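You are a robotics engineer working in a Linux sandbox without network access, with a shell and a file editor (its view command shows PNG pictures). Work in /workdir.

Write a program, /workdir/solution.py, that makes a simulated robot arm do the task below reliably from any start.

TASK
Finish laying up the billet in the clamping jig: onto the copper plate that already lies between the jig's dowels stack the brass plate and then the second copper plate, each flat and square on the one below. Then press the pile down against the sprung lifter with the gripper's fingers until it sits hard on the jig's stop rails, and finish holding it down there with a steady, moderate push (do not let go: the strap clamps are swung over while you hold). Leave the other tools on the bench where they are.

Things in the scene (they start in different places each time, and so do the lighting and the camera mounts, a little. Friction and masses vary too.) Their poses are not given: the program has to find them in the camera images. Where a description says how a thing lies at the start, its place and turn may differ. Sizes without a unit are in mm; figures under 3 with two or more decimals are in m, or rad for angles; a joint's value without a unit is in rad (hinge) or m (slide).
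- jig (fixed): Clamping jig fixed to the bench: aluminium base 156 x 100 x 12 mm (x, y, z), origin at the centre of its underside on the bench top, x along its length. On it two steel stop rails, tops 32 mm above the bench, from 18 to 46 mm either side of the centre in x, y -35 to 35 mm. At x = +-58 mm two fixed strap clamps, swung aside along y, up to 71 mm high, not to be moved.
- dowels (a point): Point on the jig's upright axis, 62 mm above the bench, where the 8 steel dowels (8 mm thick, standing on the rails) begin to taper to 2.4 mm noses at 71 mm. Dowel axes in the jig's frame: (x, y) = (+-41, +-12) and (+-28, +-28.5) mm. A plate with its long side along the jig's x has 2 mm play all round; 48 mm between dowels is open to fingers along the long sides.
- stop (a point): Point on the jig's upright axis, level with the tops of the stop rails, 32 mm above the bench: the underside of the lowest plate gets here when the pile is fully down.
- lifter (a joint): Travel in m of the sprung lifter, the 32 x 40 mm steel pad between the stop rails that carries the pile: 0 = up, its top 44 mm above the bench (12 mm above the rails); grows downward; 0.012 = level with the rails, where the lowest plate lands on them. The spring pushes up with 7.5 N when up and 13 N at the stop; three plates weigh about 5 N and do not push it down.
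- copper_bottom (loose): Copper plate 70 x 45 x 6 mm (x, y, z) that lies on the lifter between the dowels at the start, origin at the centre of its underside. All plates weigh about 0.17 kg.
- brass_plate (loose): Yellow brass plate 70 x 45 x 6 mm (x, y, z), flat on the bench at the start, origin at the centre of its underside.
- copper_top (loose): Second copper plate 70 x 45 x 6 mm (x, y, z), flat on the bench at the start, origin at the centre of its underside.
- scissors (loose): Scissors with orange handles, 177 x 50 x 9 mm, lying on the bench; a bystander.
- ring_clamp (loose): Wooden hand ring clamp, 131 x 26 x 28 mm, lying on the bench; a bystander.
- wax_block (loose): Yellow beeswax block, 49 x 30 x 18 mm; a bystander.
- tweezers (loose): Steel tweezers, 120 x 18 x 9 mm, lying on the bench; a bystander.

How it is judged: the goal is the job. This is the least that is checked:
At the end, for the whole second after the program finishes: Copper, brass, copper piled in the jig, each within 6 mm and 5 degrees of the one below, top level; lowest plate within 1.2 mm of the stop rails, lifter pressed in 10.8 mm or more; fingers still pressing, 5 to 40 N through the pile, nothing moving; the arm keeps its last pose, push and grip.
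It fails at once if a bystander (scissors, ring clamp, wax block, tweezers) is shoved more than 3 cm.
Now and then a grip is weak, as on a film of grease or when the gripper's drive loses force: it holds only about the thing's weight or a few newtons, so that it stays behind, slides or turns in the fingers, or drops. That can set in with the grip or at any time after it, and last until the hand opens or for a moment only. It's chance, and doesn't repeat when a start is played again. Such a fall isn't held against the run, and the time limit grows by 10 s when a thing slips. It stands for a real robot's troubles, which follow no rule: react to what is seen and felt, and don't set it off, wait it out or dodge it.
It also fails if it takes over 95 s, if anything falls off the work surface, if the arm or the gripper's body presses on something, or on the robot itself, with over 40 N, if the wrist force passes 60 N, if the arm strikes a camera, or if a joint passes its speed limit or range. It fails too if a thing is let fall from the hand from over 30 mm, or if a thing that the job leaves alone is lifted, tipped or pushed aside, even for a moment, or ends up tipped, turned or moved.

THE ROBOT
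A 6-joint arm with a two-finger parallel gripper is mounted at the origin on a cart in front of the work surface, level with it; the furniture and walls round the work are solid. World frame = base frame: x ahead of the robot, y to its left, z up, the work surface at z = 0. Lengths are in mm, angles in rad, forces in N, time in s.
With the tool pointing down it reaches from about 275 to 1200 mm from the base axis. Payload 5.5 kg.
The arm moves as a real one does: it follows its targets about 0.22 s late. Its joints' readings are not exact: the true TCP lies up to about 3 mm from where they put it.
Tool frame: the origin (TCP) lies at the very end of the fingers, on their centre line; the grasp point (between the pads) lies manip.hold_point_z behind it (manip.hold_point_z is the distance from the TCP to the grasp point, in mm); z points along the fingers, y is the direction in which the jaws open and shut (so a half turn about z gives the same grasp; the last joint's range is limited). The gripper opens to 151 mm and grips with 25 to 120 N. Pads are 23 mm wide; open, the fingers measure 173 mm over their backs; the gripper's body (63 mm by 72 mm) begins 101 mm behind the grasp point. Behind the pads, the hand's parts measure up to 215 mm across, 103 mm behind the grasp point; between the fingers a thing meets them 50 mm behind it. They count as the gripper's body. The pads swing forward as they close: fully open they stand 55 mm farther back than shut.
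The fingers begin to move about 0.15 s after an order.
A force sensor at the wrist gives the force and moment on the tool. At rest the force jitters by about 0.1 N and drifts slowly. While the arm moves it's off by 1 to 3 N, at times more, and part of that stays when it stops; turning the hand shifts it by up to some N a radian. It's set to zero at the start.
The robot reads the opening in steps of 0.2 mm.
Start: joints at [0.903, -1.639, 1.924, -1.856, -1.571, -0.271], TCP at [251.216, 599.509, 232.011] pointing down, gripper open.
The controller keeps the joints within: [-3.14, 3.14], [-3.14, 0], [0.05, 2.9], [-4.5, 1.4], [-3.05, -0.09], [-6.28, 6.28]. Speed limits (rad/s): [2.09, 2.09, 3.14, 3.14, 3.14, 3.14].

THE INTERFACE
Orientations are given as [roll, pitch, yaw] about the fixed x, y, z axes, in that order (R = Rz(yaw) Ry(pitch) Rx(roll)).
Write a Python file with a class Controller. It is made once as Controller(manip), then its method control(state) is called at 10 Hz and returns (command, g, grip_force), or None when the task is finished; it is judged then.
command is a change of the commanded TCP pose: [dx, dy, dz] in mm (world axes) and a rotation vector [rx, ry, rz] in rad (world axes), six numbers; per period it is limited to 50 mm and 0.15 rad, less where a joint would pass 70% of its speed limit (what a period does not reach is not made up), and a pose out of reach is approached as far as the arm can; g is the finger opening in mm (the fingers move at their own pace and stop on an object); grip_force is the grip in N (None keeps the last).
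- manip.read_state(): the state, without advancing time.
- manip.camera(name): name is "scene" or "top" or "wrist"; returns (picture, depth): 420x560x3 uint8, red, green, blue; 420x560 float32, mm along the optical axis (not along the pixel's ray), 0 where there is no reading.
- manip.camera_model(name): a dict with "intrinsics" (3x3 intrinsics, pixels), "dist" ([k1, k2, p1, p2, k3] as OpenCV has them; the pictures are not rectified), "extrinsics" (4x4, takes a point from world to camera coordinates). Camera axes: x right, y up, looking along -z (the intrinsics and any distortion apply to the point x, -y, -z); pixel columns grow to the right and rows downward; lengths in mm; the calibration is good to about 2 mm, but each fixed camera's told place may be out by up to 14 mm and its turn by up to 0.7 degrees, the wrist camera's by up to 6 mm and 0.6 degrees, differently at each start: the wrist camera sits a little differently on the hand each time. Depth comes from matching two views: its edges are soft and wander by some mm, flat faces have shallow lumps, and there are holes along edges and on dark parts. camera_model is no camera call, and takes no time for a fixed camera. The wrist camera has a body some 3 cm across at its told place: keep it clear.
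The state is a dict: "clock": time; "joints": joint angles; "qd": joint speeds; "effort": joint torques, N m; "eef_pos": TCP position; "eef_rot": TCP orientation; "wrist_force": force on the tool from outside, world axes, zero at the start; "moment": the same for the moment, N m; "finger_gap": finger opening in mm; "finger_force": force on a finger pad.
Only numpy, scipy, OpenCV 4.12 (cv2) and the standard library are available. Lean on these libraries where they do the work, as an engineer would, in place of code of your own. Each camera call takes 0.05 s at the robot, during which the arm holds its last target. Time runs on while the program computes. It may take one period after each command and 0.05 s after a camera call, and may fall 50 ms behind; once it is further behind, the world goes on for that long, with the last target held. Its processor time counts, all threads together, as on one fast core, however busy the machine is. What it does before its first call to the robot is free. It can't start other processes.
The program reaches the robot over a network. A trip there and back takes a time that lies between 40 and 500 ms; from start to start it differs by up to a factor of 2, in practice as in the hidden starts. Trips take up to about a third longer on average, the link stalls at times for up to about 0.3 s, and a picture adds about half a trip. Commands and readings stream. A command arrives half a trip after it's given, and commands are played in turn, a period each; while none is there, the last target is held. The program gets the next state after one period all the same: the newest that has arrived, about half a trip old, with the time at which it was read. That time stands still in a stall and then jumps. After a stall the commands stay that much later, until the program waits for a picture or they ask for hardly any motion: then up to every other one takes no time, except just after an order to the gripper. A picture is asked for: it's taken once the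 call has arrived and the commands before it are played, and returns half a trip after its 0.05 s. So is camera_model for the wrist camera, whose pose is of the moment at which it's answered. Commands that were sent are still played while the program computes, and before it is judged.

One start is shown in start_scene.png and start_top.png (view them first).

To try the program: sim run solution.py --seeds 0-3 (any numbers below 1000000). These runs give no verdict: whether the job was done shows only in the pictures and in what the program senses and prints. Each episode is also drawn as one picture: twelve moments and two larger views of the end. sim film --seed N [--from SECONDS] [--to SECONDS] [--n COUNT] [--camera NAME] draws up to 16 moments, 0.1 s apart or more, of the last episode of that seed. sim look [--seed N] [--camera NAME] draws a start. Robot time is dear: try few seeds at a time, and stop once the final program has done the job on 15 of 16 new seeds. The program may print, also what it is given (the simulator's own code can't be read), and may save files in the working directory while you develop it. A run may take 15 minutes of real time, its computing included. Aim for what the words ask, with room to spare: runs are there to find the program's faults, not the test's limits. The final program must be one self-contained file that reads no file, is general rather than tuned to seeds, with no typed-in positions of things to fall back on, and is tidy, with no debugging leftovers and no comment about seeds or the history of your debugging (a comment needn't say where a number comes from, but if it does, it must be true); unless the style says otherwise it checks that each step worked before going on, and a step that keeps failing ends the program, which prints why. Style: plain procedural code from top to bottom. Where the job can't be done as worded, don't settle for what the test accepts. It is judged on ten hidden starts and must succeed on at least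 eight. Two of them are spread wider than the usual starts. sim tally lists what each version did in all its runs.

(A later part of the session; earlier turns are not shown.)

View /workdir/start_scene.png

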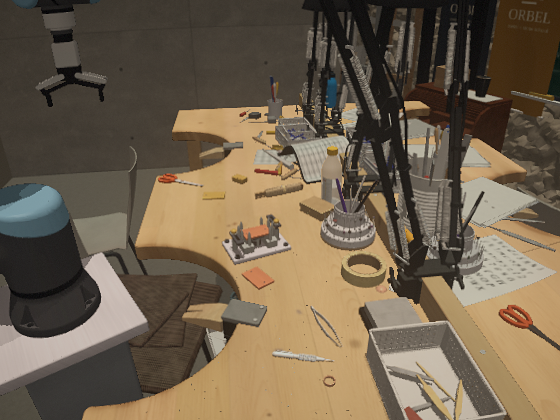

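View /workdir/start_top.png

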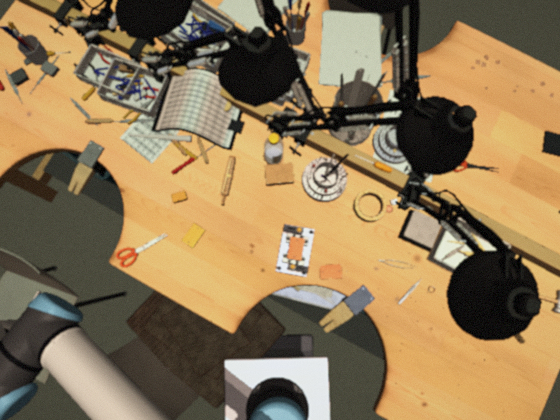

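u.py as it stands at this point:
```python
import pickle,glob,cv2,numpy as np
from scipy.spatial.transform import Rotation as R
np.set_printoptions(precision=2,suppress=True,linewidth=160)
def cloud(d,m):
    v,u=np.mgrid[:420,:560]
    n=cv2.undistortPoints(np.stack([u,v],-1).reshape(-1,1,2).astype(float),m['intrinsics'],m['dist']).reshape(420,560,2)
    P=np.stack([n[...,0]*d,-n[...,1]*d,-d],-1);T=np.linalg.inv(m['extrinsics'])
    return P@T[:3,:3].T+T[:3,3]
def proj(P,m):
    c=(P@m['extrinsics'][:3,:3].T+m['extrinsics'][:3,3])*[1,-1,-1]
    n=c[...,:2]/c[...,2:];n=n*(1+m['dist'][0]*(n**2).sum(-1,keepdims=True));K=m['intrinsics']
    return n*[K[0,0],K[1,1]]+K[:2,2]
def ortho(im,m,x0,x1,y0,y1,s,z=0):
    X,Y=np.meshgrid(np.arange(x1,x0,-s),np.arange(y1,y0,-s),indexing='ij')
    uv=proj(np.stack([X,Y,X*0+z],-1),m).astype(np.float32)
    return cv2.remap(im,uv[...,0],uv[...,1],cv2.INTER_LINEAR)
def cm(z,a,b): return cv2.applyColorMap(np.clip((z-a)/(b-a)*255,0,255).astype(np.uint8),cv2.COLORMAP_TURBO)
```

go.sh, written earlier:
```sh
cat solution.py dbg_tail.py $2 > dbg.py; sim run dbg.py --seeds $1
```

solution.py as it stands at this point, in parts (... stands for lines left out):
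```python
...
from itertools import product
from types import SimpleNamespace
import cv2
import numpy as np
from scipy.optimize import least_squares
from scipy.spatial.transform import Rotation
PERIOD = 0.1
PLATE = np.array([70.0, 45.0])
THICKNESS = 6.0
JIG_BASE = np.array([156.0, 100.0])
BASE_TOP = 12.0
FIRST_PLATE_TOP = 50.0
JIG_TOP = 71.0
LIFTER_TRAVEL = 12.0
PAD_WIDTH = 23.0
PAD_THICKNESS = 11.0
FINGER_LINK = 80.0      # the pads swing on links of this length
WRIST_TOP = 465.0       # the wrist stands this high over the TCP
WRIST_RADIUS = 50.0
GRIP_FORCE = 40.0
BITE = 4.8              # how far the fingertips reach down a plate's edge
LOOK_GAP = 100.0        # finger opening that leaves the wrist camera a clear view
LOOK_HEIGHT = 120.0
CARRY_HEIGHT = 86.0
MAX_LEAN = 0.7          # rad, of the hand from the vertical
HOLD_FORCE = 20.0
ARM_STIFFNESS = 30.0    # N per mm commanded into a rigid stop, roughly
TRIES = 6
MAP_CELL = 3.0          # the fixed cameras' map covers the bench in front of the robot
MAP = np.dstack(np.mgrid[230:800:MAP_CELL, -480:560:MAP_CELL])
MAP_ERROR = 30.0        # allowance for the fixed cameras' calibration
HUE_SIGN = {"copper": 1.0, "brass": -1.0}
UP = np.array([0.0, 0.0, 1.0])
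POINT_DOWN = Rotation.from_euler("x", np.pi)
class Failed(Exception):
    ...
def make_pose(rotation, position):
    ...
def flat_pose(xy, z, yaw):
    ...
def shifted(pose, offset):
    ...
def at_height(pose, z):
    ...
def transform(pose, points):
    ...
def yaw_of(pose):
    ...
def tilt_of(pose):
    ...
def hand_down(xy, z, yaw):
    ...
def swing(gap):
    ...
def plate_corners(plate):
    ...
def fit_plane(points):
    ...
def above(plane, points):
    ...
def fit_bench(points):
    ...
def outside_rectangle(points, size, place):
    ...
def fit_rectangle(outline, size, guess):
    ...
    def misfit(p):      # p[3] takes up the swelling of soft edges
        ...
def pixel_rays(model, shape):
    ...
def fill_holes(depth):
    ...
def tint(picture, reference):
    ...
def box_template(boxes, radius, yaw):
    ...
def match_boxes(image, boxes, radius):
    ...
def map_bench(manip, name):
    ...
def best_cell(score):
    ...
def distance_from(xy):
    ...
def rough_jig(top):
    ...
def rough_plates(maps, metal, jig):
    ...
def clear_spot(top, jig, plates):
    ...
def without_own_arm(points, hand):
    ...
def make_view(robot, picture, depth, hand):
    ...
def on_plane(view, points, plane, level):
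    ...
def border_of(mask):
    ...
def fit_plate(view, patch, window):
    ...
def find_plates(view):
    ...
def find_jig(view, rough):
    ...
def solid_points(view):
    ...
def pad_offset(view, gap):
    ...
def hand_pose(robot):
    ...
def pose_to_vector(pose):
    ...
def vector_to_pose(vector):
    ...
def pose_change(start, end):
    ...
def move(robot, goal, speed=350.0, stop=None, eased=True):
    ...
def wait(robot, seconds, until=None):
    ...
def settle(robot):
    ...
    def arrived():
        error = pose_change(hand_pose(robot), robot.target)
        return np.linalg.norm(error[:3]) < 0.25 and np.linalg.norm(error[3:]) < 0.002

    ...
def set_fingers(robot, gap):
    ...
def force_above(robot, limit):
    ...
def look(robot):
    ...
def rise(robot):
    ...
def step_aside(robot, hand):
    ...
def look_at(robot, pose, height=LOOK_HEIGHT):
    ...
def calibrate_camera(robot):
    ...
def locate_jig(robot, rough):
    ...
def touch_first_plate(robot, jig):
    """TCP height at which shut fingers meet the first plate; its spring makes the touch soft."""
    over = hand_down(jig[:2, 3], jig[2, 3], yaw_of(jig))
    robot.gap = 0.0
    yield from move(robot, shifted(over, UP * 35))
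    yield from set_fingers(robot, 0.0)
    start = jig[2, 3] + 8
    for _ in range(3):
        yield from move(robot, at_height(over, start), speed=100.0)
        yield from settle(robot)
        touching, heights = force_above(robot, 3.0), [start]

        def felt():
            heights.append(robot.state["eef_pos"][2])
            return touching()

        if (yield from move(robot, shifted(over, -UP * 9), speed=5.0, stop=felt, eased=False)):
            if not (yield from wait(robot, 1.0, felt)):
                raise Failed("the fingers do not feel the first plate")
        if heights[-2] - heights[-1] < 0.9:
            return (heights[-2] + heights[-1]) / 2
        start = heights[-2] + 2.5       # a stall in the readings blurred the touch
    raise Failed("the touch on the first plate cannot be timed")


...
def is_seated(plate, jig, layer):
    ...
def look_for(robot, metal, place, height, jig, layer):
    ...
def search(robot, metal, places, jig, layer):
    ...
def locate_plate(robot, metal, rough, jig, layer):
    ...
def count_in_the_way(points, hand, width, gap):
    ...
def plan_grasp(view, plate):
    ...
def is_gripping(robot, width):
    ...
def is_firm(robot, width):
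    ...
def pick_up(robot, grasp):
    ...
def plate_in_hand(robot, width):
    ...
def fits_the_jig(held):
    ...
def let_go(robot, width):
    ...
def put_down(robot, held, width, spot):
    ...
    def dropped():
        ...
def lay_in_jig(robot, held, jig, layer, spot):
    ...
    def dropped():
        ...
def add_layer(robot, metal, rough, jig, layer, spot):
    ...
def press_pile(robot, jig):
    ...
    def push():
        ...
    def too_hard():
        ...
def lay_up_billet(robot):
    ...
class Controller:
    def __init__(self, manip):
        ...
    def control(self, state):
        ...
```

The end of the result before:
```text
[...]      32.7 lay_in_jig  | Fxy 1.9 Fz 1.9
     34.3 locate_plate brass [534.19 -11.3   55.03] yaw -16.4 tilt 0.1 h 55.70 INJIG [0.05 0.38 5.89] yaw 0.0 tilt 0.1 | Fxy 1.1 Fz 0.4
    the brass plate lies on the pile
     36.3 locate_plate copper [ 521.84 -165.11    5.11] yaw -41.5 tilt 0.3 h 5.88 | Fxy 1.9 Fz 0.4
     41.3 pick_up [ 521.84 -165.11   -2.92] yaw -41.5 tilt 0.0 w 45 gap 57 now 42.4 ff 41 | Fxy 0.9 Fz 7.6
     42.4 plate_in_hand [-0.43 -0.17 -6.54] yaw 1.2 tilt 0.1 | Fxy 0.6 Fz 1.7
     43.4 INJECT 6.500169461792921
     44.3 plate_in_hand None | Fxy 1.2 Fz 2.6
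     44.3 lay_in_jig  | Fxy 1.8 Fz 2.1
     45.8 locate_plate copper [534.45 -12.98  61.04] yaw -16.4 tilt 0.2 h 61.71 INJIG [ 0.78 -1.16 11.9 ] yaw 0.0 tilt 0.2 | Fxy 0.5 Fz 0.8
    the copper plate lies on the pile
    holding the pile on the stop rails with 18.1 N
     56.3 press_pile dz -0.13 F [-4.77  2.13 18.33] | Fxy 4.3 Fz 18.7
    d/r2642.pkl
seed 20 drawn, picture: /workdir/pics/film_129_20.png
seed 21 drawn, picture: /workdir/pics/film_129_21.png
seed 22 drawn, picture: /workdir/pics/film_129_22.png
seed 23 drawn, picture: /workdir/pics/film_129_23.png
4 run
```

```bash
cd /workdir; python3 - <<'E'
from u import *
import solution as S
L,S_,r=pickle.load(open('d/r2637.pkl','rb'))
for st,t,g in L:
    if 43.3<st['clock']<50.3: print('%.2f'%st['clock'],t[:3,3],S.pose_change(S.hand_pose(S.SimpleNamespace(state=st)),t)*[1,1,1,1000,1000,1000],st['wrist_force'],st['finger_gap'])
E
sim film --seed 23 --from 19.5 --to 34 --n 12 --camera wrist
```

```text
43.58 [478.96  16.55 105.19] [ -3.7   -0.82 -14.43 -50.69 -97.37 -82.94] [-0.26 -0.07 -0.03] 100.032
43.68 [476.43  15.99  95.26] [  -6.27   -1.32  -24.25  -80.13 -165.54 -138.67] [ 0.26 -0.25  0.44] 100.032
43.78 [475.28  15.73  90.75] [  -7.22   -1.32  -26.94  -85.39 -185.13 -153.28] [ 0.88 -0.49  0.41] 93.696
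43.89 [475.28  15.73  90.75] [  -6.15   -0.85  -21.16  -64.72 -147.31 -120.6 ] [ 0.06 -0.79  0.55] 76.416
43.98 [475.28  15.73  90.75] [  -4.32   -0.54  -13.83  -41.69 -101.32  -81.62] [-0.08  0.17  0.06] 61.632
44.08 [475.96  15.34  87.24] [ -1.43  -0.83 -10.25 -21.17 -55.24 -43.69] [-0.42  0.46 -0.46] 57.024
44.19 [477.45  14.49  79.52] [  1.53  -1.58 -13.78  -8.98 -24.68 -19.23] [-1.25 -0.05 -0.41] 57.024
44.28 [478.94  13.63  71.81] [  3.35  -2.28 -20.04  -4.15 -11.63  -9.15] [-0.51  0.06 -0.01] 57.024
44.38 [479.62  13.24  68.3 ] [  3.91  -2.43 -21.57  -1.75  -4.95  -3.95] [-0.37  0.15  0.37] 57.024
44.48 [479.62  13.24  68.3 ] [  3.13  -1.9  -17.65  -0.64  -1.79  -1.64] [ 0.    0.18 -0.06] 57.024
44.58 [479.62  13.24  68.3 ] [  2.15  -1.31 -12.32  -0.27  -0.68  -0.73] [-0.14 -0.2  -0.01] 57.024
44.68 [479.62  13.24  68.3 ] [ 1.17 -0.7  -6.26 -0.17 -0.48 -0.32] [ 0.47  0.24 -0.66] 57.024
44.78 [479.62  13.24  68.3 ] [ 0.63 -0.33 -2.8  -0.14 -0.45 -0.09] [-0.3  -0.22 -0.37] 57.024
44.89 [479.62  13.24  68.3 ] [ 0.28 -0.15 -1.1  -0.09 -0.26 -0.04] [-0.07 -0.12 -0.01] 57.024
44.99 [479.62  13.24  68.3 ] [ 0.12 -0.06 -0.49 -0.02 -0.06 -0.01] [-0.04 -0.1   0.06] 57.024
45.08 [479.84  13.11  67.16] [ 0.27 -0.15 -1.35 -0.02 -0.05 -0.  ] [-0.08 -0.19  0.08] 57.024
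45.19 [480.06  12.99  66.02] [ 0.46 -0.26 -2.35 -0.03 -0.03  0.02] [-0.16 -0.2   0.11] 57.024
45.28 [480.28  12.86  64.88] [ 0.66 -0.37 -3.42 -0.    0.    0.01] [-0.15 -0.19  0.14] 57.024
45.38 [480.5   12.73  63.74] [ 0.78 -0.46 -4.18  0.01  0.07 -0.02] [-0.14 -0.27  0.1 ] 57.024
45.48 [480.72  12.61  62.61] [ 0.87 -0.51 -4.61 -0.    0.03 -0.  ] [ 0.07 -0.03  0.05] 57.024
45.58 [480.94  12.48  61.47] [ 0.89 -0.52 -4.69 -0.01 -0.01 -0.01] [-0.13 -0.17 -0.05] 57.024
45.68 [480.94  12.48  61.47] [ 0.69 -0.4  -3.63 -0.01  0.02  0.01] [-0.2  -0.21 -0.11] 57.024
45.78 [480.94  12.48  61.47] [ 0.47 -0.28 -2.53 -0.    0.03  0.  ] [0.16 0.06 0.33] 57.024
45.88 [480.94  12.48  61.47] [ 0.27 -0.16 -1.42 -0.01  0.01  0.01] [ 0.34 -0.16 -0.18] 57.024
45.98 [480.94  12.48  61.47] [ 0.14 -0.08 -0.68 -0.01  0.02 -0.  ] [-0.15  0.2   0.03] 57.024
46.09 [480.94  12.48  61.47] [ 0.07 -0.03 -0.26 -0.01 -0.02  0.01] [-0.13  0.06  0.13] 57.024
46.19 [480.94  12.48  61.47] [ 0.03 -0.02 -0.1  -0.01 -0.01  0.  ] [-0.08  0.09  0.07] 57.024
46.29 [480.94  12.48  61.47] [ 0.01 -0.   -0.05 -0.01  0.    0.02] [-0.06  0.05  0.07] 57.024
46.38 [480.94  12.48  61.47] [ 0.   -0.   -0.02 -0.    0.   -0.01] [-0.03  0.04 -0.02] 53.184000000000005
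46.48 [480.94  12.48  61.47] [-0.21  0.06 -0.22  0.13  0.43 -0.01] [-1.31  0.61  4.64] 42.432
46.58 [480.59  12.68  63.3 ] [-0.68  0.3   1.49  0.21  0.67  0.  ] [-0.97  0.5   4.29] 42.432
46.68 [479.81  13.13  67.32] [-1.45  0.75  5.53  0.21  0.64 -0.01] [-1.08  0.53  4.32] 42.432
46.78 [479.03  13.58  71.35] [-2.22  1.19  9.5   0.2   0.65  0.01] [-0.37  0.25  3.32] 42.432
46.88 [478.68  13.78  73.18] [-2.16  1.21 10.96 -0.01  0.03 -0.  ] [-0.14 -0.12 -1.83] 42.432
46.98 [478.14  14.09  75.92] [-2.18  1.28 11.92 -0.07 -0.26  0.  ] [ 0.95 -0.59 -1.74] 42.432
47.08 [476.98  14.76  81.96] [-2.79  1.63 15.01 -0.09 -0.26  0.01] [ 0.91 -0.44 -1.01] 42.432
47.18 [475.81  15.43  88.  ] [-3.39  1.98 18.18 -0.09 -0.27  0.01] [ 0.17  0.31 -1.33] 42.432
47.28 [475.28  15.73  90.75] [-3.33  1.95 18.23 -0.13 -0.38  0.  ] [ 0.34 -0.36 -2.28] 42.432
47.38 [475.28  15.73  90.75] [-2.55  1.52 14.51 -0.19 -0.54 -0.01] [ 0.07 -0.12 -2.01] 42.432
47.48 [475.28  15.73  90.75] [-1.68  1.01  9.65 -0.16 -0.46  0.02] [-0.37 -0.18 -1.49] 42.432
47.59 [475.28  15.73  90.75] [-0.87  0.5   4.89 -0.09 -0.21 -0.01] [ 0.05 -0.24 -1.14] 42.432
47.68 [475.28  15.73  90.75] [-0.41  0.24  2.44 -0.05 -0.12 -0.  ] [-0.04  0.34 -1.41] 42.432
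47.78 [475.28  15.73  90.75] [-0.11  0.08  1.14 -0.07 -0.17 -0.01] [ 0.03 -0.07 -1.67] 42.432
47.88 [475.28  15.73  90.75] [ 0.03  0.01  0.58 -0.09 -0.21  0.  ] [ 0.09 -0.18 -1.56] 42.432
47.98 [475.28  15.73  90.75] [ 0.11 -0.03  0.36 -0.12 -0.31 -0.  ] [-0.07 -0.14 -1.69] 42.432
48.08 [475.28  15.73  90.75] [ 0.15 -0.04  0.26 -0.11 -0.34  0.01] [-0.15 -0.11 -1.68] 42.432
48.18 [475.28  15.73  90.75] [ 0.17 -0.05  0.22 -0.12 -0.36  0.  ] [-0.04 -0.22 -1.84] 42.432
48.29 [475.28  15.73  90.75] [ 0.16 -0.05  0.2  -0.12 -0.35 -0.01] [-0.12 -0.18 -1.81] 42.432
48.38 [475.28  15.73  90.75] [ 0.17 -0.06  0.2  -0.14 -0.36  0.  ] [-0.09 -0.29 -1.7 ] 42.432
48.48 [475.28  15.73  90.75] [ 0.18 -0.06  0.2  -0.14 -0.37 -0.  ] [-0.1  -0.17 -1.66] 42.432
48.58 [475.28  15.73  90.75] [ 0.17 -0.06  0.2  -0.14 -0.37 -0.01] [-0.05 -0.19 -1.72] 42.432
48.68 [475.28  15.73  90.75] [ 0.16 -0.06  0.19 -0.14 -0.36  0.  ] [-0.19 -0.11 -1.72] 42.432
48.78 [475.28  15.73  90.75] [ 0.17 -0.06  0.2  -0.14 -0.37 -0.01] [-0.08 -0.15 -1.71] 42.432
48.88 [475.28  15.73  90.75] [ 0.17 -0.06  0.19 -0.13 -0.36  0.  ] [-0.07 -0.19 -1.85] 42.432
48.98 [475.28  15.73  90.75] [ 0.16 -0.05  0.18 -0.13 -0.35  0.01] [-0.1  -0.18 -1.77] 42.432
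49.08 [475.28  15.73  90.75] [ 0.17 -0.05  0.19 -0.13 -0.36  0.01] [ 0.04 -0.31 -1.69] 42.432
49.19 [475.28  15.73  90.75] [ 0.16 -0.05  0.19 -0.12 -0.35 -0.  ] [-0.02 -0.12 -1.79] 42.432
49.29 [475.28  15.73  90.75] [ 0.17 -0.06  0.2  -0.13 -0.37 -0.  ] [-0.05 -0.23 -1.82] 42.432
49.38 [475.28  15.73  90.75] [ 0.16 -0.06  0.19 -0.14 -0.37 -0.02] [-0.03 -0.18 -1.77] 42.432
49.49 [475.28  15.73  90.75] [ 0.17 -0.05  0.19 -0.13 -0.37  0.01] [ 0.07 -0.12 -1.77] 42.432
49.58 [475.28  15.73  90.75] [ 0.17 -0.06  0.19 -0.14 -0.37 -0.  ] [-0.01 -0.11 -1.81] 42.432
49.68 [475.28  15.73  90.75] [ 0.17 -0.05  0.19 -0.12 -0.36  0.  ] [-0.09 -0.09 -1.74] 42.432
49.79 [475.28  15.73  90.75] [ 0.17 -0.06  0.19 -0.12 -0.36 -0.02] [-0.14 -0.19 -1.79] 42.432
49.89 [475.28  15.73  90.75] [ 0.17 -0.06  0.19 -0.13 -0.36 -0.  ] [-0.09 -0.24 -1.74] 42.432
49.98 [475.28  15.73  90.75] [ 0.17 -0.06  0.19 -0.13 -0.36  0.  ] [-0.05 -0.18 -1.79] 42.432
50.09 [475.28  15.73  90.75] [ 0.16 -0.05  0.19 -0.13 -0.36  0.02] [-0.15 -0.12 -1.74] 42.432
50.18 [476.32  16.    89.26] [ 1.16  0.24 -1.36 10.96 33.43 27.8 ] [-0.09 -0.13 -1.64] 42.432
picture: /workdir/pics/part_2_23.png
```

View /workdir/pics/part_2_23.png

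```bash
cd /workdir; python3 - <<'E'
s=open('solution.py').read()
def rep(a,b):
    global s
    assert s.count(a)==1,a
    s=s.replace(a,b)
rep("""        return np.linalg.norm(error[:3]) < 0.25 and np.linalg.norm(error[3:]) < 0.002
""","""        at_rest = np.abs(robot.state["qd"]).max() < 0.005       # a load leaves a little sag
        return np.linalg.norm(error[:3]) < (0.8 if at_rest else 0.3) and np.linalg.norm(error[3:]) < 0.002
""")
rep("start = jig[2, 3] + 8","start = jig[2, 3] + 9")
rep("shifted(over, -UP * 9)","shifted(over, -UP * 12)")
open('solution.py','w').write(s)
E
cat > inj2.py <<'E'
_pg=plan_grasp;N=[0]
def plan_grasp(view,plate):
    g=_pg(view,plate);N[0]+=1
    if N[0]==1:
        g.hand=shifted(g.hand@make_pose(Rotation.from_euler('y',0.25).as_matrix(),[0,0,0]),UP*2.2)
    return g
_al=add_layer
def add_layer(robot,metal,rough,jig,layer,spot):
    if layer==2: rough=flat_pose((430,-np.sign(rough[1,3])*300),6,0)
    yield from _al(robot,metal,rough,jig,layer,spot)
E
sh go.sh 31,32 inj2.py; cat solution.py
```

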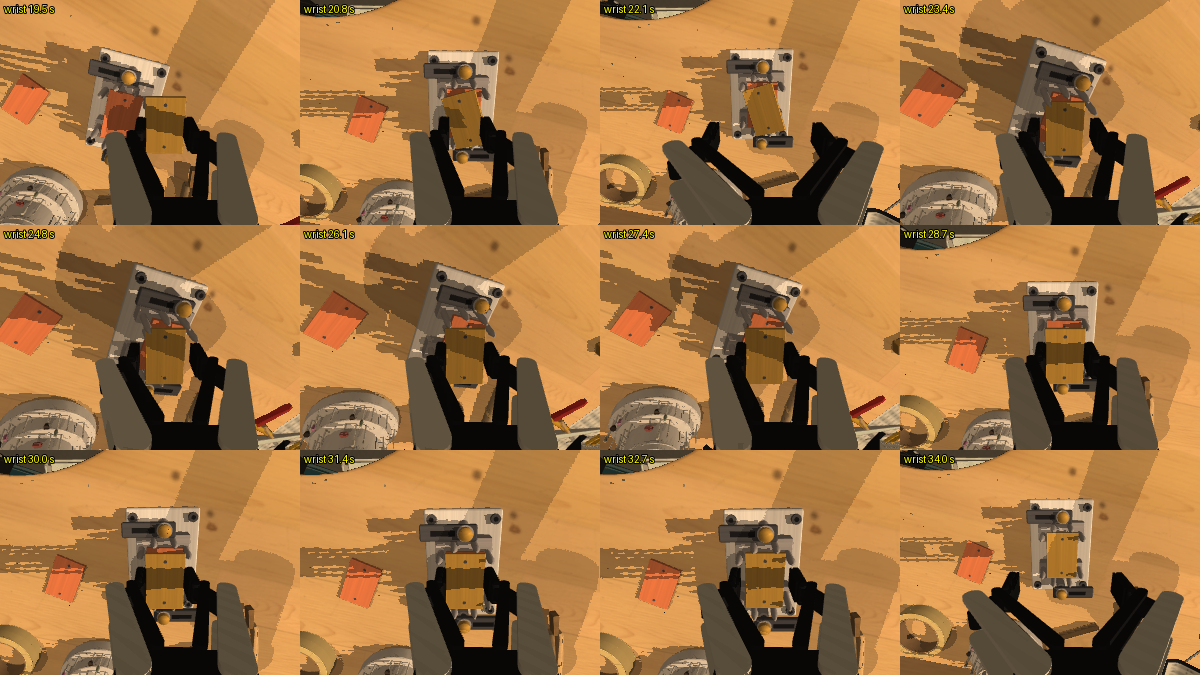

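```text
seed 31: ran (72.64 s, 0.47 s of it while the program computed)
  peaks (forces smoothed over 0.04 s; joint_speed as a share of its limit): {'wrist_N': 17.67, 'joint_speed': 0.6}
  printed:
      4.0 locate_jig [529.38 -32.74  50.  ] yaw -2.1 tilt 0.0 mount [  93.56  -18.54 -223.73] | Fxy 1.8 Fz 1.1
      8.7 touch_first_plate -0.80 | Fxy 1.0 Fz 0.9
     11.0 locate_plate brass [575.6   89.93   4.92] yaw -12.7 tilt 0.1 h 5.88 | Fxy 2.3 Fz 0.2
     16.0 pick_up [575.6   89.93  -0.91] yaw -12.7 tilt 14.3 w 45 gap 57 now 42.0 ff 41 | Fxy 3.2 Fz 24.9
     16.7 plate_in_hand [ 1.42 -0.33 -4.69] yaw 0.3 tilt 14.3 | Fxy 0.9 Fz 1.3
    the brass plate is not held well: putting it down to grip it again
     22.4 put_down [ 508.28 -167.67    1.74] yaw -12.6 tilt 14.4 | Fxy 2.3 Fz 1.5
     24.2 locate_plate brass [ 507.98 -168.04    5.28] yaw -12.9 tilt 0.2 h 5.95 | Fxy 1.4 Fz 1.3
     29.1 pick_up [ 507.98 -168.04   -2.74] yaw -12.9 tilt 0.0 w 45 gap 57 now 42.4 ff 41 | Fxy 1.3 Fz 7.7
     29.8 plate_in_hand [-0.48 -0.59 -7.07] yaw 0.6 tilt 0.1 | Fxy 0.9 Fz 1.0
     31.6 plate_in_hand [-0.48 -0.49 -7.08] yaw 0.7 tilt 0.1 | Fxy 1.0 Fz 1.3
     35.8 lay_in_jig  | Fxy 1.6 Fz 5.3
     37.4 locate_plate brass [529.31 -32.67  55.38] yaw -0.4 tilt 0.4 h 56.03 INJIG [-0.07  0.06  6.18] yaw 1.7 tilt 0.4 | Fxy 0.7 Fz 1.0
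    the brass plate lies on the pile
     47.8 locate_plate copper [ 445.53 -279.82    5.31] yaw 54.6 tilt 0.5 h 5.95 | Fxy 2.7 Fz 1.5
     52.6 pick_up [ 445.53 -279.82   -2.72] yaw 54.6 tilt 0.0 w 45 gap 57 now 42.4 ff 41 | Fxy 1.2 Fz 7.7
     53.3 plate_in_hand [ 0.   -0.2  -7.09] yaw 0.2 tilt 0.3 | Fxy 1.2 Fz 0.7
     55.5 plate_in_hand [-0.06 -0.51 -7.09] yaw 0.4 tilt 0.4 | Fxy 2.2 Fz 0.7
     59.2 lay_in_jig  | Fxy 2.0 Fz 4.5
     60.7 locate_plate copper [528.86 -32.53  61.42] yaw -1.6 tilt 0.2 h 62.00 INJIG [-0.53  0.19 12.21] yaw 0.6 tilt 0.2 | Fxy 0.5 Fz 0.7
    the copper plate lies on the pile
    holding the pile on the stop rails with 17.1 N
     71.2 press_pile dz -0.16 F [-4.12  1.09 17.29] | Fxy 3.7 Fz 17.5
    d/r2762.pkl
seed 32: ran (75.35 s, 0.45 s of it while the program computed)
  peaks (forces smoothed over 0.04 s; joint_speed as a share of its limit): {'wrist_N': 16.82, 'joint_speed': 0.59}
  printed:
      3.6 locate_jig [455.46  70.83  54.26] yaw -7.7 tilt 0.0 mount [  96.27  -14.72 -223.74] | Fxy 1.8 Fz 1.5
      9.1 touch_first_plate -4.40 | Fxy 0.6 Fz 0.6
     11.9 locate_plate brass [ 562.98 -130.36    5.41] yaw 88.5 tilt 0.1 h 6.00 | Fxy 2.6 Fz 2.7
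     16.8 pick_up [ 562.98 -130.36   -0.41] yaw 88.5 tilt 14.3 w 45 gap 57 now 42.0 ff 41 | Fxy 1.4 Fz 8.8
     17.5 plate_in_hand [ 0.49  0.22 -4.6 ] yaw -0.3 tilt 14.4 | Fxy 1.2 Fz 0.2
    the brass plate is not held well: putting it down to grip it again
     25.5 put_down [434.28 211.81   2.29] yaw 88.6 tilt 14.4 | Fxy 3.0 Fz 2.2
     27.3 locate_plate brass [434.57 213.2    5.87] yaw 88.1 tilt 0.6 h 5.86 | Fxy 1.7 Fz 0.6
     32.1 pick_up [434.57 213.2   -2.16] yaw 88.1 tilt 0.0 w 45 gap 57 now 42.4 ff 41 | Fxy 1.3 Fz 8.7
     32.8 plate_in_hand [ 0.31 -0.01 -6.55] yaw 0.0 tilt 0.4 | Fxy 0.9 Fz 1.8
     35.5 plate_in_hand [ 0.38  0.38 -6.52] yaw -0.5 tilt 0.3 | Fxy 0.6 Fz 0.0
     39.7 lay_in_jig  | Fxy 1.9 Fz 2.0
     41.2 locate_plate brass [455.3   71.    55.83] yaw -8.3 tilt 0.2 h 55.75 INJIG [ 0.18 -0.14  5.97] yaw -0.6 tilt 0.2 | Fxy 0.6 Fz 0.7
    the brass plate lies on the pile
     51.1 locate_plate copper [624.3   72.26   5.04] yaw -32.4 tilt 0.3 h 5.89 | Fxy 1.9 Fz 2.3
     55.9 pick_up [624.3   72.26  -2.99] yaw -32.4 tilt 0.0 w 45 gap 57 now 42.4 ff 41 | Fxy 1.0 Fz 6.9
     56.5 plate_in_hand [-0.34 -0.06 -6.69] yaw 0.9 tilt 0.2 | Fxy 1.6 Fz 0.6
     58.3 plate_in_hand [-0.34  0.28 -6.73] yaw 0.8 tilt 0.2 | Fxy 1.0 Fz 1.1
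     62.2 lay_in_jig  | Fxy 1.8 Fz 1.9
     63.8 locate_plate copper [454.96  70.97  61.87] yaw -7.7 tilt 0.3 h 61.73 INJIG [ 0.51 -0.07 12.01] yaw 0.0 tilt 0.3 | Fxy 0.6 Fz 0.8
    the copper plate lies on the pile
    holding the pile on the stop rails with 16.4 N
     74.0 press_pile dz -0.42 F [-3.24  0.98 16.44] | Fxy 3.7 Fz 16.6
    d/r2763.pkl
seed 31 drawn, picture: /workdir/pics/film_131_31.png
seed 32 drawn, picture: /workdir/pics/film_131_32.png
2 run
"""Lay brass and copper on the plate in the clamping jig, then hold the pile down on the stops.

The fixed cameras give rough places; the wrist camera's depth gives exact ones.  Every step that
takes robot time is a generator that yields one command a period.  Lengths in mm, forces in N.
A pose is a 4x4 matrix; a plate's pose is at the centre of its top face, x along its length.
"""
from itertools import product
from types import SimpleNamespace

import cv2
import numpy as np
from scipy.optimize import least_squares
from scipy.spatial.transform import Rotation

PERIOD = 0.1

PLATE = np.array([70.0, 45.0])
THICKNESS = 6.0
JIG_BASE = np.array([156.0, 100.0])
BASE_TOP = 12.0
FIRST_PLATE_TOP = 50.0
JIG_TOP = 71.0
LIFTER_TRAVEL = 12.0

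PAD_WIDTH = 23.0
PAD_THICKNESS = 11.0
FINGER_LINK = 80.0      # the pads swing on links of this length
WRIST_TOP = 465.0       # the wrist stands this high over the TCP
WRIST_RADIUS = 50.0
GRIP_FORCE = 40.0
BITE = 4.8              # how far the fingertips reach down a plate's edge

LOOK_GAP = 100.0        # finger opening that leaves the wrist camera a clear view
LOOK_HEIGHT = 120.0
CARRY_HEIGHT = 86.0
MAX_LEAN = 0.7          # rad, of the hand from the vertical
HOLD_FORCE = 20.0
ARM_STIFFNESS = 30.0    # N per mm commanded into a rigid stop, roughly
TRIES = 6

MAP_CELL = 3.0          # the fixed cameras' map covers the bench in front of the robot
MAP = np.dstack(np.mgrid[230:800:MAP_CELL, -480:560:MAP_CELL])
MAP_ERROR = 30.0        # allowance for the fixed cameras' calibration
HUE_SIGN = {"copper": 1.0, "brass": -1.0}

UP = np.array([0.0, 0.0, 1.0])
POINT_DOWN = Rotation.from_euler("x", np.pi)


class Failed(Exception):
    """A step that did not work and cannot be put right."""


# ---------------------------------------------------------------- geometry

def make_pose(rotation, position):
    pose = np.eye(4)
    pose[:3, :3], pose[:3, 3] = rotation, position
    return pose


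def flat_pose(xy, z, yaw):
    return make_pose(Rotation.from_euler("z", yaw).as_matrix(), [xy[0], xy[1], z])


def shifted(pose, offset):
    return make_pose(pose[:3, :3], pose[:3, 3] + offset)


def at_height(pose, z):
    return shifted(pose, UP * (z - pose[2, 3]))


def transform(pose, points):
    return points @ pose[:3, :3].T + pose[:3, 3]


def yaw_of(pose):
    return np.arctan2(pose[1, 0], pose[0, 0])


def tilt_of(pose):
    """Angle in degrees between the pose's z axis and the vertical, either way up."""
    return np.degrees(np.arccos(min(1.0, abs(pose[2, 2]))))


def hand_down(xy, z, yaw):
    """Hand pointing down along yaw or its reverse, whichever has the camera nearer the base."""
    if np.cos(yaw) * xy[0] + np.sin(yaw) * xy[1] > 0:
        yaw += np.pi
    return make_pose((Rotation.from_euler("z", yaw) * POINT_DOWN).as_matrix(), [xy[0], xy[1], z])


def swing(gap):
    """How far the fingertips stand behind the TCP at this opening."""
    return FINGER_LINK - np.sqrt(FINGER_LINK ** 2 - (gap / 2) ** 2)


def plate_corners(plate):
    corners = product((-PLATE[0] / 2, PLATE[0] / 2), (-PLATE[1] / 2, PLATE[1] / 2), (0, -THICKNESS))
    return transform(plate, np.array(list(corners)))


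def fit_plane(points):
    """Pose of the best plane through the points, its z axis upward."""
    centre = points.mean(axis=0)
    axes = np.linalg.eigh(np.cov(points.T))[1]
    normal = axes[:, 0] * np.sign(axes[2, 0])
    return make_pose(np.column_stack([axes[:, 2], np.cross(normal, axes[:, 2]), normal]), centre)


def above(plane, points):
    return (points - plane[:3, 3]) @ plane[:3, 2]


def fit_bench(points):
    """The bench: the commonest level near z = 0."""
    points = points[::4, ::4].reshape(-1, 3)
    points = points[np.abs(points[:, 2]) < 40]
    if len(points) < 500:
        raise Failed("the camera does not see the bench")
    plane = flat_pose((0, 0), np.median(points[:, 2]), 0.0)
    for band in (12.0, 6.0, 4.0, 2.5, 2.0):
        plane = fit_plane(points[np.abs(above(plane, points)) < band])
    return plane


def outside_rectangle(points, size, place):
    """How far 2D points lie outside a rectangle at place = (x, y, yaw); negative inside."""
    c, s = np.cos(place[2]), np.sin(place[2])
    local = (points - place[:2]) @ np.array([[c, -s], [s, c]])
    return (np.abs(local) - size / 2).max(axis=1)


def fit_rectangle(outline, size, guess):
    """Fit (x, y, yaw) of a rectangle to outline points; also gives the share that lies on it."""
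    def misfit(p):      # p[3] takes up the swelling of soft edges
        return np.append(outside_rectangle(outline, size, p) - p[3], 2.0 * p[3])

    fit = least_squares(misfit, [*guess, 0.0], loss="cauchy", f_scale=0.8,
                        x_scale=[1, 1, 0.02, 1], max_nfev=30)
    return fit.x[:3], np.mean(np.abs(outside_rectangle(outline, size, fit.x)) < 2.0)


# ---------------------------------------------------------------- seeing

def pixel_rays(model, shape):
    """Each pixel's ray in camera axes, scaled to a depth of one."""
    rows, cols = np.indices(shape, dtype=np.float32)
    flat = cv2.undistortPoints(np.dstack([cols, rows]).reshape(-1, 1, 2),
                               model["intrinsics"], model["dist"]).reshape(*shape, 2)
    return np.dstack([flat[..., 0], -flat[..., 1], -np.ones(shape)])


def fill_holes(depth):
    """Smooth the depth and give each hole the depth of the nearest thing round it."""
    depth = np.where(depth > 0, depth, np.float32(1e4))
    depth = np.where(depth < 1e4, depth, cv2.erode(depth, np.ones((3, 3))))
    depth = np.where(depth < 1e4, depth, cv2.erode(depth, np.ones((9, 9))))
    return cv2.medianBlur(depth, 3)


def tint(picture, reference):
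    """Hue and warmth of each pixel against those of the reference pixels, bench wood or grey.

    Hue is positive for copper and negative for brass, in shade or glare; wood and grey have none.
    Warmth rises from grey through wood to both metals.
    """
    logs = np.log(picture.astype(np.float32) + 5)
    ratios = logs[..., :2] - logs[..., 1:]
    ratios -= np.median(ratios[reference][::7], axis=0)
    return ratios[..., 0] - 0.5 * ratios[..., 1], ratios.sum(axis=2)


def box_template(boxes, radius, yaw):
    """Map-scale image of centred boxes (half length, half width, value) turned by yaw."""
    x, y = np.mgrid[-radius:radius + 1, -radius:radius + 1] * MAP_CELL
    along, across = x * np.cos(yaw) + y * np.sin(yaw), y * np.cos(yaw) - x * np.sin(yaw)
    image = np.zeros(x.shape, np.float32)
    for half_length, half_width, value in boxes:
        image[(np.abs(along) < half_length) & (np.abs(across) < half_width)] = value
    return cv2.GaussianBlur(image, (0, 0), 1.0)


def match_boxes(image, boxes, radius):
    """Best correlation with the boxes in each map cell, and the yaw that gives it."""
    yaws = np.radians(np.arange(0, 180, 7.5))
    padded = np.pad(image.astype(np.float32), radius)
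    scores = np.array([cv2.matchTemplate(padded, box_template(boxes, radius, yaw),
                                         cv2.TM_CCOEFF_NORMED) for yaw in yaws])
    return scores.max(axis=0), yaws[scores.argmax(axis=0)]


def map_bench(manip, name):
    """Height, hue and warmth over the map's cells, and tall things, as a fixed camera sees them."""
    picture, depth = manip.camera(name)
    model = manip.camera_model(name)
    depth = fill_holes(depth)
    points = transform(np.linalg.inv(model["extrinsics"]), pixel_rays(model, depth.shape) * depth[..., None])
    bench = fit_bench(points)
    solid = points[cv2.morphologyEx(depth, cv2.MORPH_GRADIENT, np.ones((5, 5))) < 25]
    tall = solid[(above(bench, solid) > 110) & (np.linalg.norm(solid[:, :2], axis=1) < 1000)]

    cells = np.insert(MAP, 2, 0.0, axis=2)
    cells[..., 2] = THICKNESS - above(bench, cells)
    seen = (transform(model["extrinsics"], cells) * [1, -1, -1]).reshape(-1, 3)
    pixels = cv2.projectPoints(seen, np.zeros(3), np.zeros(3), model["intrinsics"], model["dist"])[0]
    pixels = pixels.reshape(MAP.shape).astype(np.float32)
    height = cv2.remap(above(bench, points).astype(np.float32), pixels, None, cv2.INTER_LINEAR,
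                       borderValue=-100)
    height = cv2.GaussianBlur(height.clip(-100, 100), (0, 0), 1.0)
    hue, warmth = tint(cv2.remap(picture, pixels, None, cv2.INTER_LINEAR), np.abs(height) < 4)
    return SimpleNamespace(height=height, hue=hue, warmth=warmth, tall=tall)


def best_cell(score):
    return np.unravel_index(score.argmax(), score.shape)


def distance_from(xy):
    return np.linalg.norm(MAP - xy, axis=2)


def rough_jig(top):
    steps = [(*JIG_BASE / 2, BASE_TOP), (46, 35, 32), (*PLATE / 2, FIRST_PLATE_TOP)]
    shape_score, yaws = match_boxes(top.height.clip(0, FIRST_PLATE_TOP), steps, 32)
    colour_score, _ = match_boxes(top.warmth.clip(-0.4, 0.2), [(*JIG_BASE / 2, -2), (*PLATE / 2, 1)], 32)
    cell = best_cell(shape_score + colour_score)
    if shape_score[cell] < 0.4:
        raise Failed("the top camera does not see the jig")
    return flat_pose(MAP[cell], 0.0, yaws[cell])


def rough_plates(maps, metal, jig):
    """Places on the bench that look like a plate of this metal, the likeliest and nearest first."""
    scores, yaws = [], []
    for seen in maps:
        low = (seen.height > -12) & (seen.height < 15) & (seen.warmth > -0.25)
        hue = np.where(low, (HUE_SIGN[metal] * seen.hue).clip(0, 0.15), 0)
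        score, yaw = match_boxes(hue, [(*PLATE / 2, 1)], 17)
        scores.append(np.where(low & (cv2.blur(hue, (9, 9)) > 0.03), score, 0))
        yaws.append(yaw)
    score = np.max(scores, axis=0) - distance_from(jig[:2, 3]) / 3000
    places = []
    while score.max() > 0.5 and len(places) < 3:
        cell = best_cell(score)
        camera = np.argmax([each[cell] for each in scores])
        places.append(flat_pose(MAP[cell], THICKNESS, yaws[camera][cell]))
        score[distance_from(MAP[cell]) < 60] = 0
    return places


def clear_spot(top, jig, plates):
    """A bare piece of bench near the jig."""
    bare = (np.abs(top.height) < 9) & (np.abs(cv2.blur(top.hue, (3, 3))) < 0.06) & (top.warmth > -0.25)
    for plate in plates:
        bare &= distance_from(plate[:2, 3]) > PLATE[0] / 2
    room = cv2.distanceTransform(np.pad(bare, 1).astype(np.uint8), cv2.DIST_L2, 5)[1:-1, 1:-1]
    merit = np.minimum(room * MAP_CELL, 85) - 0.08 * distance_from(jig[:2, 3])
    return MAP[best_cell(np.where(distance_from((0, 0)) > 380, merit, -np.inf))]


def without_own_arm(points, hand):
    """Drop the points near the line from the robot's base to its hand."""
    reach = hand[:2, 3]
    along = (points[:, :2] @ reach / (reach @ reach)).clip(0, 1)
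    return points[np.linalg.norm(points[:, :2] - along[:, None] * reach, axis=1) > 270]


def make_view(robot, picture, depth, hand):
    """A wrist picture as world points, with the bench plane and the colours."""
< truncated lines 329-614 >
...(heights[-2] + heights[-1]) / 2
        start = heights[-2] + 2.5       # a stall in the readings blurred the touch
    raise Failed("the touch on the first plate cannot be timed")


# ---------------------------------------------------------------- handling a plate

def is_seated(plate, jig, layer):
    """Whether a plate lies flat between the dowels as this layer (0 is the first plate)."""
    local = np.linalg.inv(jig) @ plate
    return (np.abs(local[:2, 3]).max() < 3.5 and abs(local[2, 3] - layer * THICKNESS) < 1.8
            and tilt_of(local) < 2.5 and abs(np.sin(yaw_of(local))) < 0.1)


def look_for(robot, metal, place, height, jig, layer):
    """The plate of this metal nearest a place, and the view of it; layers already laid do not count."""
    view = yield from look_at(robot, place, height)
    if view is None:
        return None
    plates = [plate for seen, plate in find_plates(view)
              if seen == metal and not any(is_seated(plate, jig, below) for below in range(layer))]
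    if not plates:
        return None
    return min(plates, key=lambda plate: np.linalg.norm(plate[:2, 3] - place[:2, 3])), view


def search(robot, metal, places, jig, layer):
    """Try the (place, height) pairs in turn; a plate seen off to the side gets a closer look."""
    for place, height in places:
        found = yield from look_for(robot, metal, place, height, jig, layer)
        if found and np.linalg.norm(found[0][:2, 3] - place[:2, 3]) > 45:
            return (yield from look_for(robot, metal, found[0], LOOK_HEIGHT, jig, layer)) or found
        if found:
            return found
    return None


def locate_plate(robot, metal, rough, jig, layer):
    """Look where the plate should be, then more widely, then where the fixed cameras see it."""
    turned = rough @ flat_pose((0, 0), 0.0, np.pi / 2)
    places = [(rough, LOOK_HEIGHT), (turned, LOOK_HEIGHT + 40), (jig, LOOK_HEIGHT + 40)]
    found = yield from search(robot, metal, places, jig, layer)
    if not found:
        yield from move(robot, robot.home)
        yield from settle(robot)
        maps = [map_bench(robot.manip, name) for name in ("top", "scene")]
        places = [(place, LOOK_HEIGHT) for place in rough_plates(maps, metal, jig)]
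        found = yield from search(robot, metal, places, jig, layer)
    if not found:
        raise Failed(f"the {metal} plate is nowhere to be seen")
    return found


def count_in_the_way(points, hand, width, gap):
    """How many points the fingers, knuckles and body would meet on their way in and closing."""
    x, y, z = transform(np.linalg.inv(hand), points).T
    x, y, back = np.abs(x), np.abs(y), -z - swing(gap)
    pads = ((x < PAD_WIDTH / 2 + 2) & (y > width / 2) & (y < gap / 2 + PAD_THICKNESS + 2)
            & (back > 0.5 + swing(width) - swing(gap)))
    knuckles = (x < 15) & (y < gap / 2 + 24) & (back > 36)
    links = (x < 26) & (y < gap / 2 + 36) & (back > 54)
    body = (x < 45) & (y < 50) & (back > 110)
    return np.count_nonzero(pads | knuckles | links | body)


def plan_grasp(view, plate):
    """The best free grasp: across the width and central if it can be, else off-centre or by the ends."""
    points = solid_points(view)
    points = points[np.linalg.norm(points[:, :2] - plate[:2, 3], axis=1) < 170]
    in_hand, in_plate = (transform(np.linalg.inv(pose), points) for pose in (view.hand, plate))
    own_hand = (in_hand[:, 2] < 5) & (np.abs(in_hand[:, 0]) < 40)
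    own_plate = (np.abs(in_plate[:, :2]) < PLATE / 2 + 2.5).all(axis=1) & (in_plate[:, 2] < 2.5)
    points = points[~own_hand & ~own_plate]

    if tilt_of(plate) < 2.0:
        plate = flat_pose(plate[:2, 3], plate[2, 3], yaw_of(plate))
    options = []
    for across, bite, shift, margin, upright in product(
            (1, 0), (BITE, 3.2), (0, 7, -7, 14, -14, 22, -22), (12, 6), (False, True)):
        jaw, sideways = plate[:3, across], plate[:3, 1 - across]
        approach = -plate[:3, 2]
        if upright:
            approach = jaw * jaw[2] - UP
            approach /= np.linalg.norm(approach)
        if -approach[2] < np.cos(MAX_LEAN) or abs(shift) > PLATE[1 - across] / 2 - 10:
            continue
        if np.cross(jaw, approach)[:2] @ plate[:2, 3] > 0:
            jaw = -jaw
        width = PLATE[across]
        hand = make_pose(np.column_stack([np.cross(jaw, approach), jaw, approach]),
                         plate[:3, 3] + shift * sideways + approach * (bite + swing(width)))
        cost = 30 * (1 - across) + 8 * (BITE - bite) + abs(shift) - 0.5 * margin + 15 * upright
        options.append((cost, SimpleNamespace(hand=hand, width=width, gap=width + margin)))
    for _, grasp in sorted(options, key=lambda option: option[0]):
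        if count_in_the_way(points, grasp.hand, grasp.width, grasp.gap) < 12:
            return grasp
    return None


def is_gripping(robot, width):
    return width - 5.0 < robot.state["finger_gap"] < width + 2.0


def is_firm(robot, width):
    return is_gripping(robot, width) and robot.state["finger_force"] > 0.6 * GRIP_FORCE


def pick_up(robot, grasp):
    """Grip the plate and lift it to the carrying height."""
    back = -grasp.hand[:3, 2]
    near = shifted(grasp.hand, back * 30)
    over = shifted(near, back * max(0.0, robot.bench_z + CARRY_HEIGHT - near[2, 3]) / back[2])
    aside = step_aside(robot, over)
    if aside is None:
        raise Failed("there is no room for the wrist above the plate")
    way_in = [over] if aside is over else [aside, near]

    robot.gap = grasp.gap
    for pose in way_in:
        yield from move(robot, pose)
    yield from set_fingers(robot, grasp.gap)
    if (yield from move(robot, shifted(grasp.hand, back * 7), speed=160.0, stop=force_above(robot, 10.0))):
        yield from settle(robot)
        bumped = force_above(robot, 6.0)
        yield from move(robot, grasp.hand, speed=12.0, stop=bumped, eased=False)
        if not (yield from wait(robot, 0.4, bumped)):
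            robot.gap = grasp.width - 10
            yield from wait(robot, 1.5, lambda: is_firm(robot, grasp.width))
            yield from wait(robot, 0.1)

    yield from move(robot, shifted(robot.target, back * 12), speed=60.0)
    for pose in reversed(way_in):
        yield from move(robot, pose, speed=200.0)


def plate_in_hand(robot, width):
    """Pose of the held plate in the tool frame, x as near the tool's as can be; None if unseen."""
    if not is_gripping(robot, width):
        return None
    view = yield from look(robot)
    for _, plate in find_plates(view):
        held = np.linalg.inv(view.hand) @ plate
        if np.linalg.norm(held[:3, 3]) < 35 and is_gripping(robot, width):
            return held if held[0, 0] > 0 else held @ flat_pose((0, 0), 0.0, np.pi)
    return None


def fits_the_jig(held):
    """Whether the plate is held squarely enough for the fingers to pass between the dowels."""
    return (held is not None and tilt_of(held) < 6 and abs(held[1, 0]) < 0.1 and abs(held[0, 3]) < 9
            and -held[2, 3] - swing(PLATE[1]) < THICKNESS + 0.5)


def let_go(robot, width):
    yield from set_fingers(robot, width + 10)
    yield from move(robot, shifted(robot.target, UP * 10), speed=60.0)


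def put_down(robot, held, width, spot):
    """Lay a badly held plate on the clear spot, to be gripped afresh.  Gives its rough pose."""
    def dropped():
        return not is_gripping(robot, width)

    hand = hand_down(spot, 0.0, yaw_of(robot.target))
    if held is None:
        clearance = PLATE[0] / 2
    else:
        level = Rotation.align_vectors([UP], [(hand @ held)[:3, 2]])[0]
        level = level ** min(1.0, MAX_LEAN / max(level.magnitude(), 1e-6))
        hand[:3, :3] = level.as_matrix() @ hand[:3, :3]
        reach = width / 2 + PAD_THICKNESS
        tips = product((-PAD_WIDTH / 2, PAD_WIDTH / 2), (-reach, reach), [-swing(width)])
        clearance = -transform(hand, np.vstack([plate_corners(held), list(tips)]))[:, 2].min()
    high = robot.bench_z + CARRY_HEIGHT + max(clearance, 0.0)
    if ((yield from move(robot, at_height(robot.target, max(high, robot.target[2, 3])), stop=dropped))
            and (yield from move(robot, at_height(hand, high), stop=dropped))):
        view = yield from look(robot)
        bench_z = hand[2, 3] - above(view.bench, hand[:3, 3])
        if held is None:
            clearance = 4.0
            yield from move(robot, at_height(hand, bench_z + PLATE[0] / 2 + 10), speed=120.0)
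        else:
            yield from move(robot, at_height(hand, bench_z + clearance + 12), speed=160.0)
        yield from settle(robot)
        yield from move(robot, at_height(hand, bench_z + clearance + 1.5), speed=14.0,
                        stop=force_above(robot, 5.0), eased=False)
        yield from wait(robot, 0.3)
    rough = hand_pose(robot)
    yield from let_go(robot, width)
    return rough


def lay_in_jig(robot, held, jig, layer, spot):
    """Carry the held plate over the jig, aim it and lower it onto the pile.  Gives its rough pose."""
    width = PLATE[1]

    def dropped():
        return not is_gripping(robot, width)

    seat = flat_pose(jig[:2, 3], jig[2, 3] + layer * THICKNESS, yaw_of(hand_down(jig[:2, 3], 0.0, yaw_of(jig))))
    hover = CARRY_HEIGHT - FIRST_PLATE_TOP - layer * THICKNESS + THICKNESS / 2
    if not (yield from move(robot, shifted(seat @ np.linalg.inv(held), UP * hover), stop=dropped)):
        return hand_pose(robot)
    held = yield from plate_in_hand(robot, width)
    if dropped():
        return jig
    if not fits_the_jig(held):
        return (yield from put_down(robot, held, width, spot))

    hand = seat @ np.linalg.inv(held)
    entry = JIG_TOP + 3 - FIRST_PLATE_TOP - (layer - 1) * THICKNESS
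    yield from move(robot, shifted(hand, UP * entry), speed=60.0, stop=dropped)
    yield from settle(robot)
    caught = force_above(robot, 7.0)
    yield from move(robot, shifted(hand, -UP * 0.4), speed=12.0, stop=lambda: caught() or dropped(), eased=False)
    yield from wait(robot, 0.4, caught)
    if not dropped() and robot.state["eef_pos"][2] > hand[2, 3] + 3.5 and caught():
        print("the plate caught on the dowels")
        yield from rise(robot)
        held = yield from plate_in_hand(robot, width)
        return jig if dropped() else (yield from put_down(robot, held, width, spot))
    yield from let_go(robot, width)
    return jig


def add_layer(robot, metal, rough, jig, layer, spot):
    """Fetch a plate and lay it on the pile, starting over from wherever it is after a mishap."""
    for attempt in range(TRIES + 1):
        plate, view = yield from locate_plate(robot, metal, rough, jig, layer)
        if is_seated(plate, jig, layer):
            print(f"the {metal} plate lies on the pile")
            return
        if attempt == TRIES:
            break
        grasp = plan_grasp(view, plate)
        if grasp is None:
            raise Failed(f"there is no room for the fingers round the {metal} plate")
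        yield from pick_up(robot, grasp)
        held = yield from plate_in_hand(robot, grasp.width)
        if not is_gripping(robot, grasp.width):
            rough = plate
            print(f"the {metal} plate did not come with the hand")
        elif fits_the_jig(held) and is_firm(robot, grasp.width):
            rough = yield from lay_in_jig(robot, held, jig, layer, spot)
        else:
            print(f"the {metal} plate is not held well: putting it down to grip it again")
            rough = yield from put_down(robot, held, grasp.width, spot)
    raise Failed(f"the {metal} plate is not on the pile after {TRIES} tries")


# ---------------------------------------------------------------- pressing

def press_pile(robot, jig):
    """Push the pile onto the stop rails with shut fingers and leave the arm pushing."""
    stop = hand_down(jig[:2, 3], jig[2, 3] + 2 * THICKNESS - LIFTER_TRAVEL, yaw_of(jig))
    robot.gap = 0.0
    yield from move(robot, shifted(stop, UP * 35))
    yield from set_fingers(robot, 0.0)
    yield from move(robot, shifted(stop, UP * (LIFTER_TRAVEL + 4)), speed=80.0)
    yield from settle(robot)
    yield from wait(robot, 0.3)
    zero = robot.state["wrist_force"][2]

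    def push():
        return robot.state["wrist_force"][2] - zero

    def too_hard():
        return push() > 14

    if (yield from move(robot, shifted(stop, UP * 4), speed=10.0, stop=too_hard, eased=False)):
        yield from move(robot, shifted(stop, UP * 0.2), speed=3.0, stop=too_hard, eased=False)

    # The rails are rigid and the readings late, so each small step is left to take effect.
    steady = False
    for _ in range(20):
        yield from wait(robot, 0.8)
        short = robot.state["eef_pos"][2] - stop[2, 3]
        if short < -3.0:
            raise Failed("the pile gives way below the level of the stop rails")
        if abs(push() - HOLD_FORCE) > 4.0:
            steady = False
            step = np.clip((push() - HOLD_FORCE) / ARM_STIFFNESS, -0.45, 1.0)
            yield from move(robot, shifted(robot.target, UP * step), eased=False)
        elif short > 1.2:
            raise Failed(f"the pile jams {short:.1f} mm above the stop rails")
        elif steady:
            print(f"holding the pile on the stop rails with {push():.1f} N")
            return
        else:
            steady = True
    raise Failed("the push on the pile does not settle")


# ---------------------------------------------------------------- the job

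def lay_up_billet(robot):
    robot.home = robot.target = hand_pose(robot)
    maps = [map_bench(robot.manip, name) for name in ("top", "scene")]
    robot.tall = without_own_arm(np.vstack([seen.tall for seen in maps]), robot.home)
    jig_on_map = rough_jig(maps[0])
    rough = {}
    for metal in ("brass", "copper"):
        places = rough_plates(maps, metal, jig_on_map)
        if not places:
            raise Failed(f"the fixed cameras do not see the loose {metal} plate")
        rough[metal] = places[0]
    spot = clear_spot(maps[0], jig_on_map, rough.values())

    jig = yield from locate_jig(robot, jig_on_map)
    spot = spot + (jig - jig_on_map)[:2, 3]
    correction = (yield from touch_first_plate(robot, jig)) - jig[2, 3]
    robot.mount[2, 3] -= correction
    jig = shifted(jig, UP * correction)
    robot.bench_z = jig[2, 3] - FIRST_PLATE_TOP

    yield from add_layer(robot, "brass", rough["brass"], jig, 1, spot)
    yield from add_layer(robot, "copper", rough["copper"], jig, 2, spot)
    yield from press_pile(robot, jig)


class Controller:
    def __init__(self, manip):
        self.robot = SimpleNamespace(manip=manip, state=None, gap=LOOK_GAP, bench_z=0.0)
        self.job = lay_up_billet(self.robot)

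    def control(self, state):
        self.robot.state = state
        try:
            return next(self.job), self.robot.gap, GRIP_FORCE
        except StopIteration:
            return None
        except Failed as reason:
            print(f"stopped: {reason}")
            return None
```

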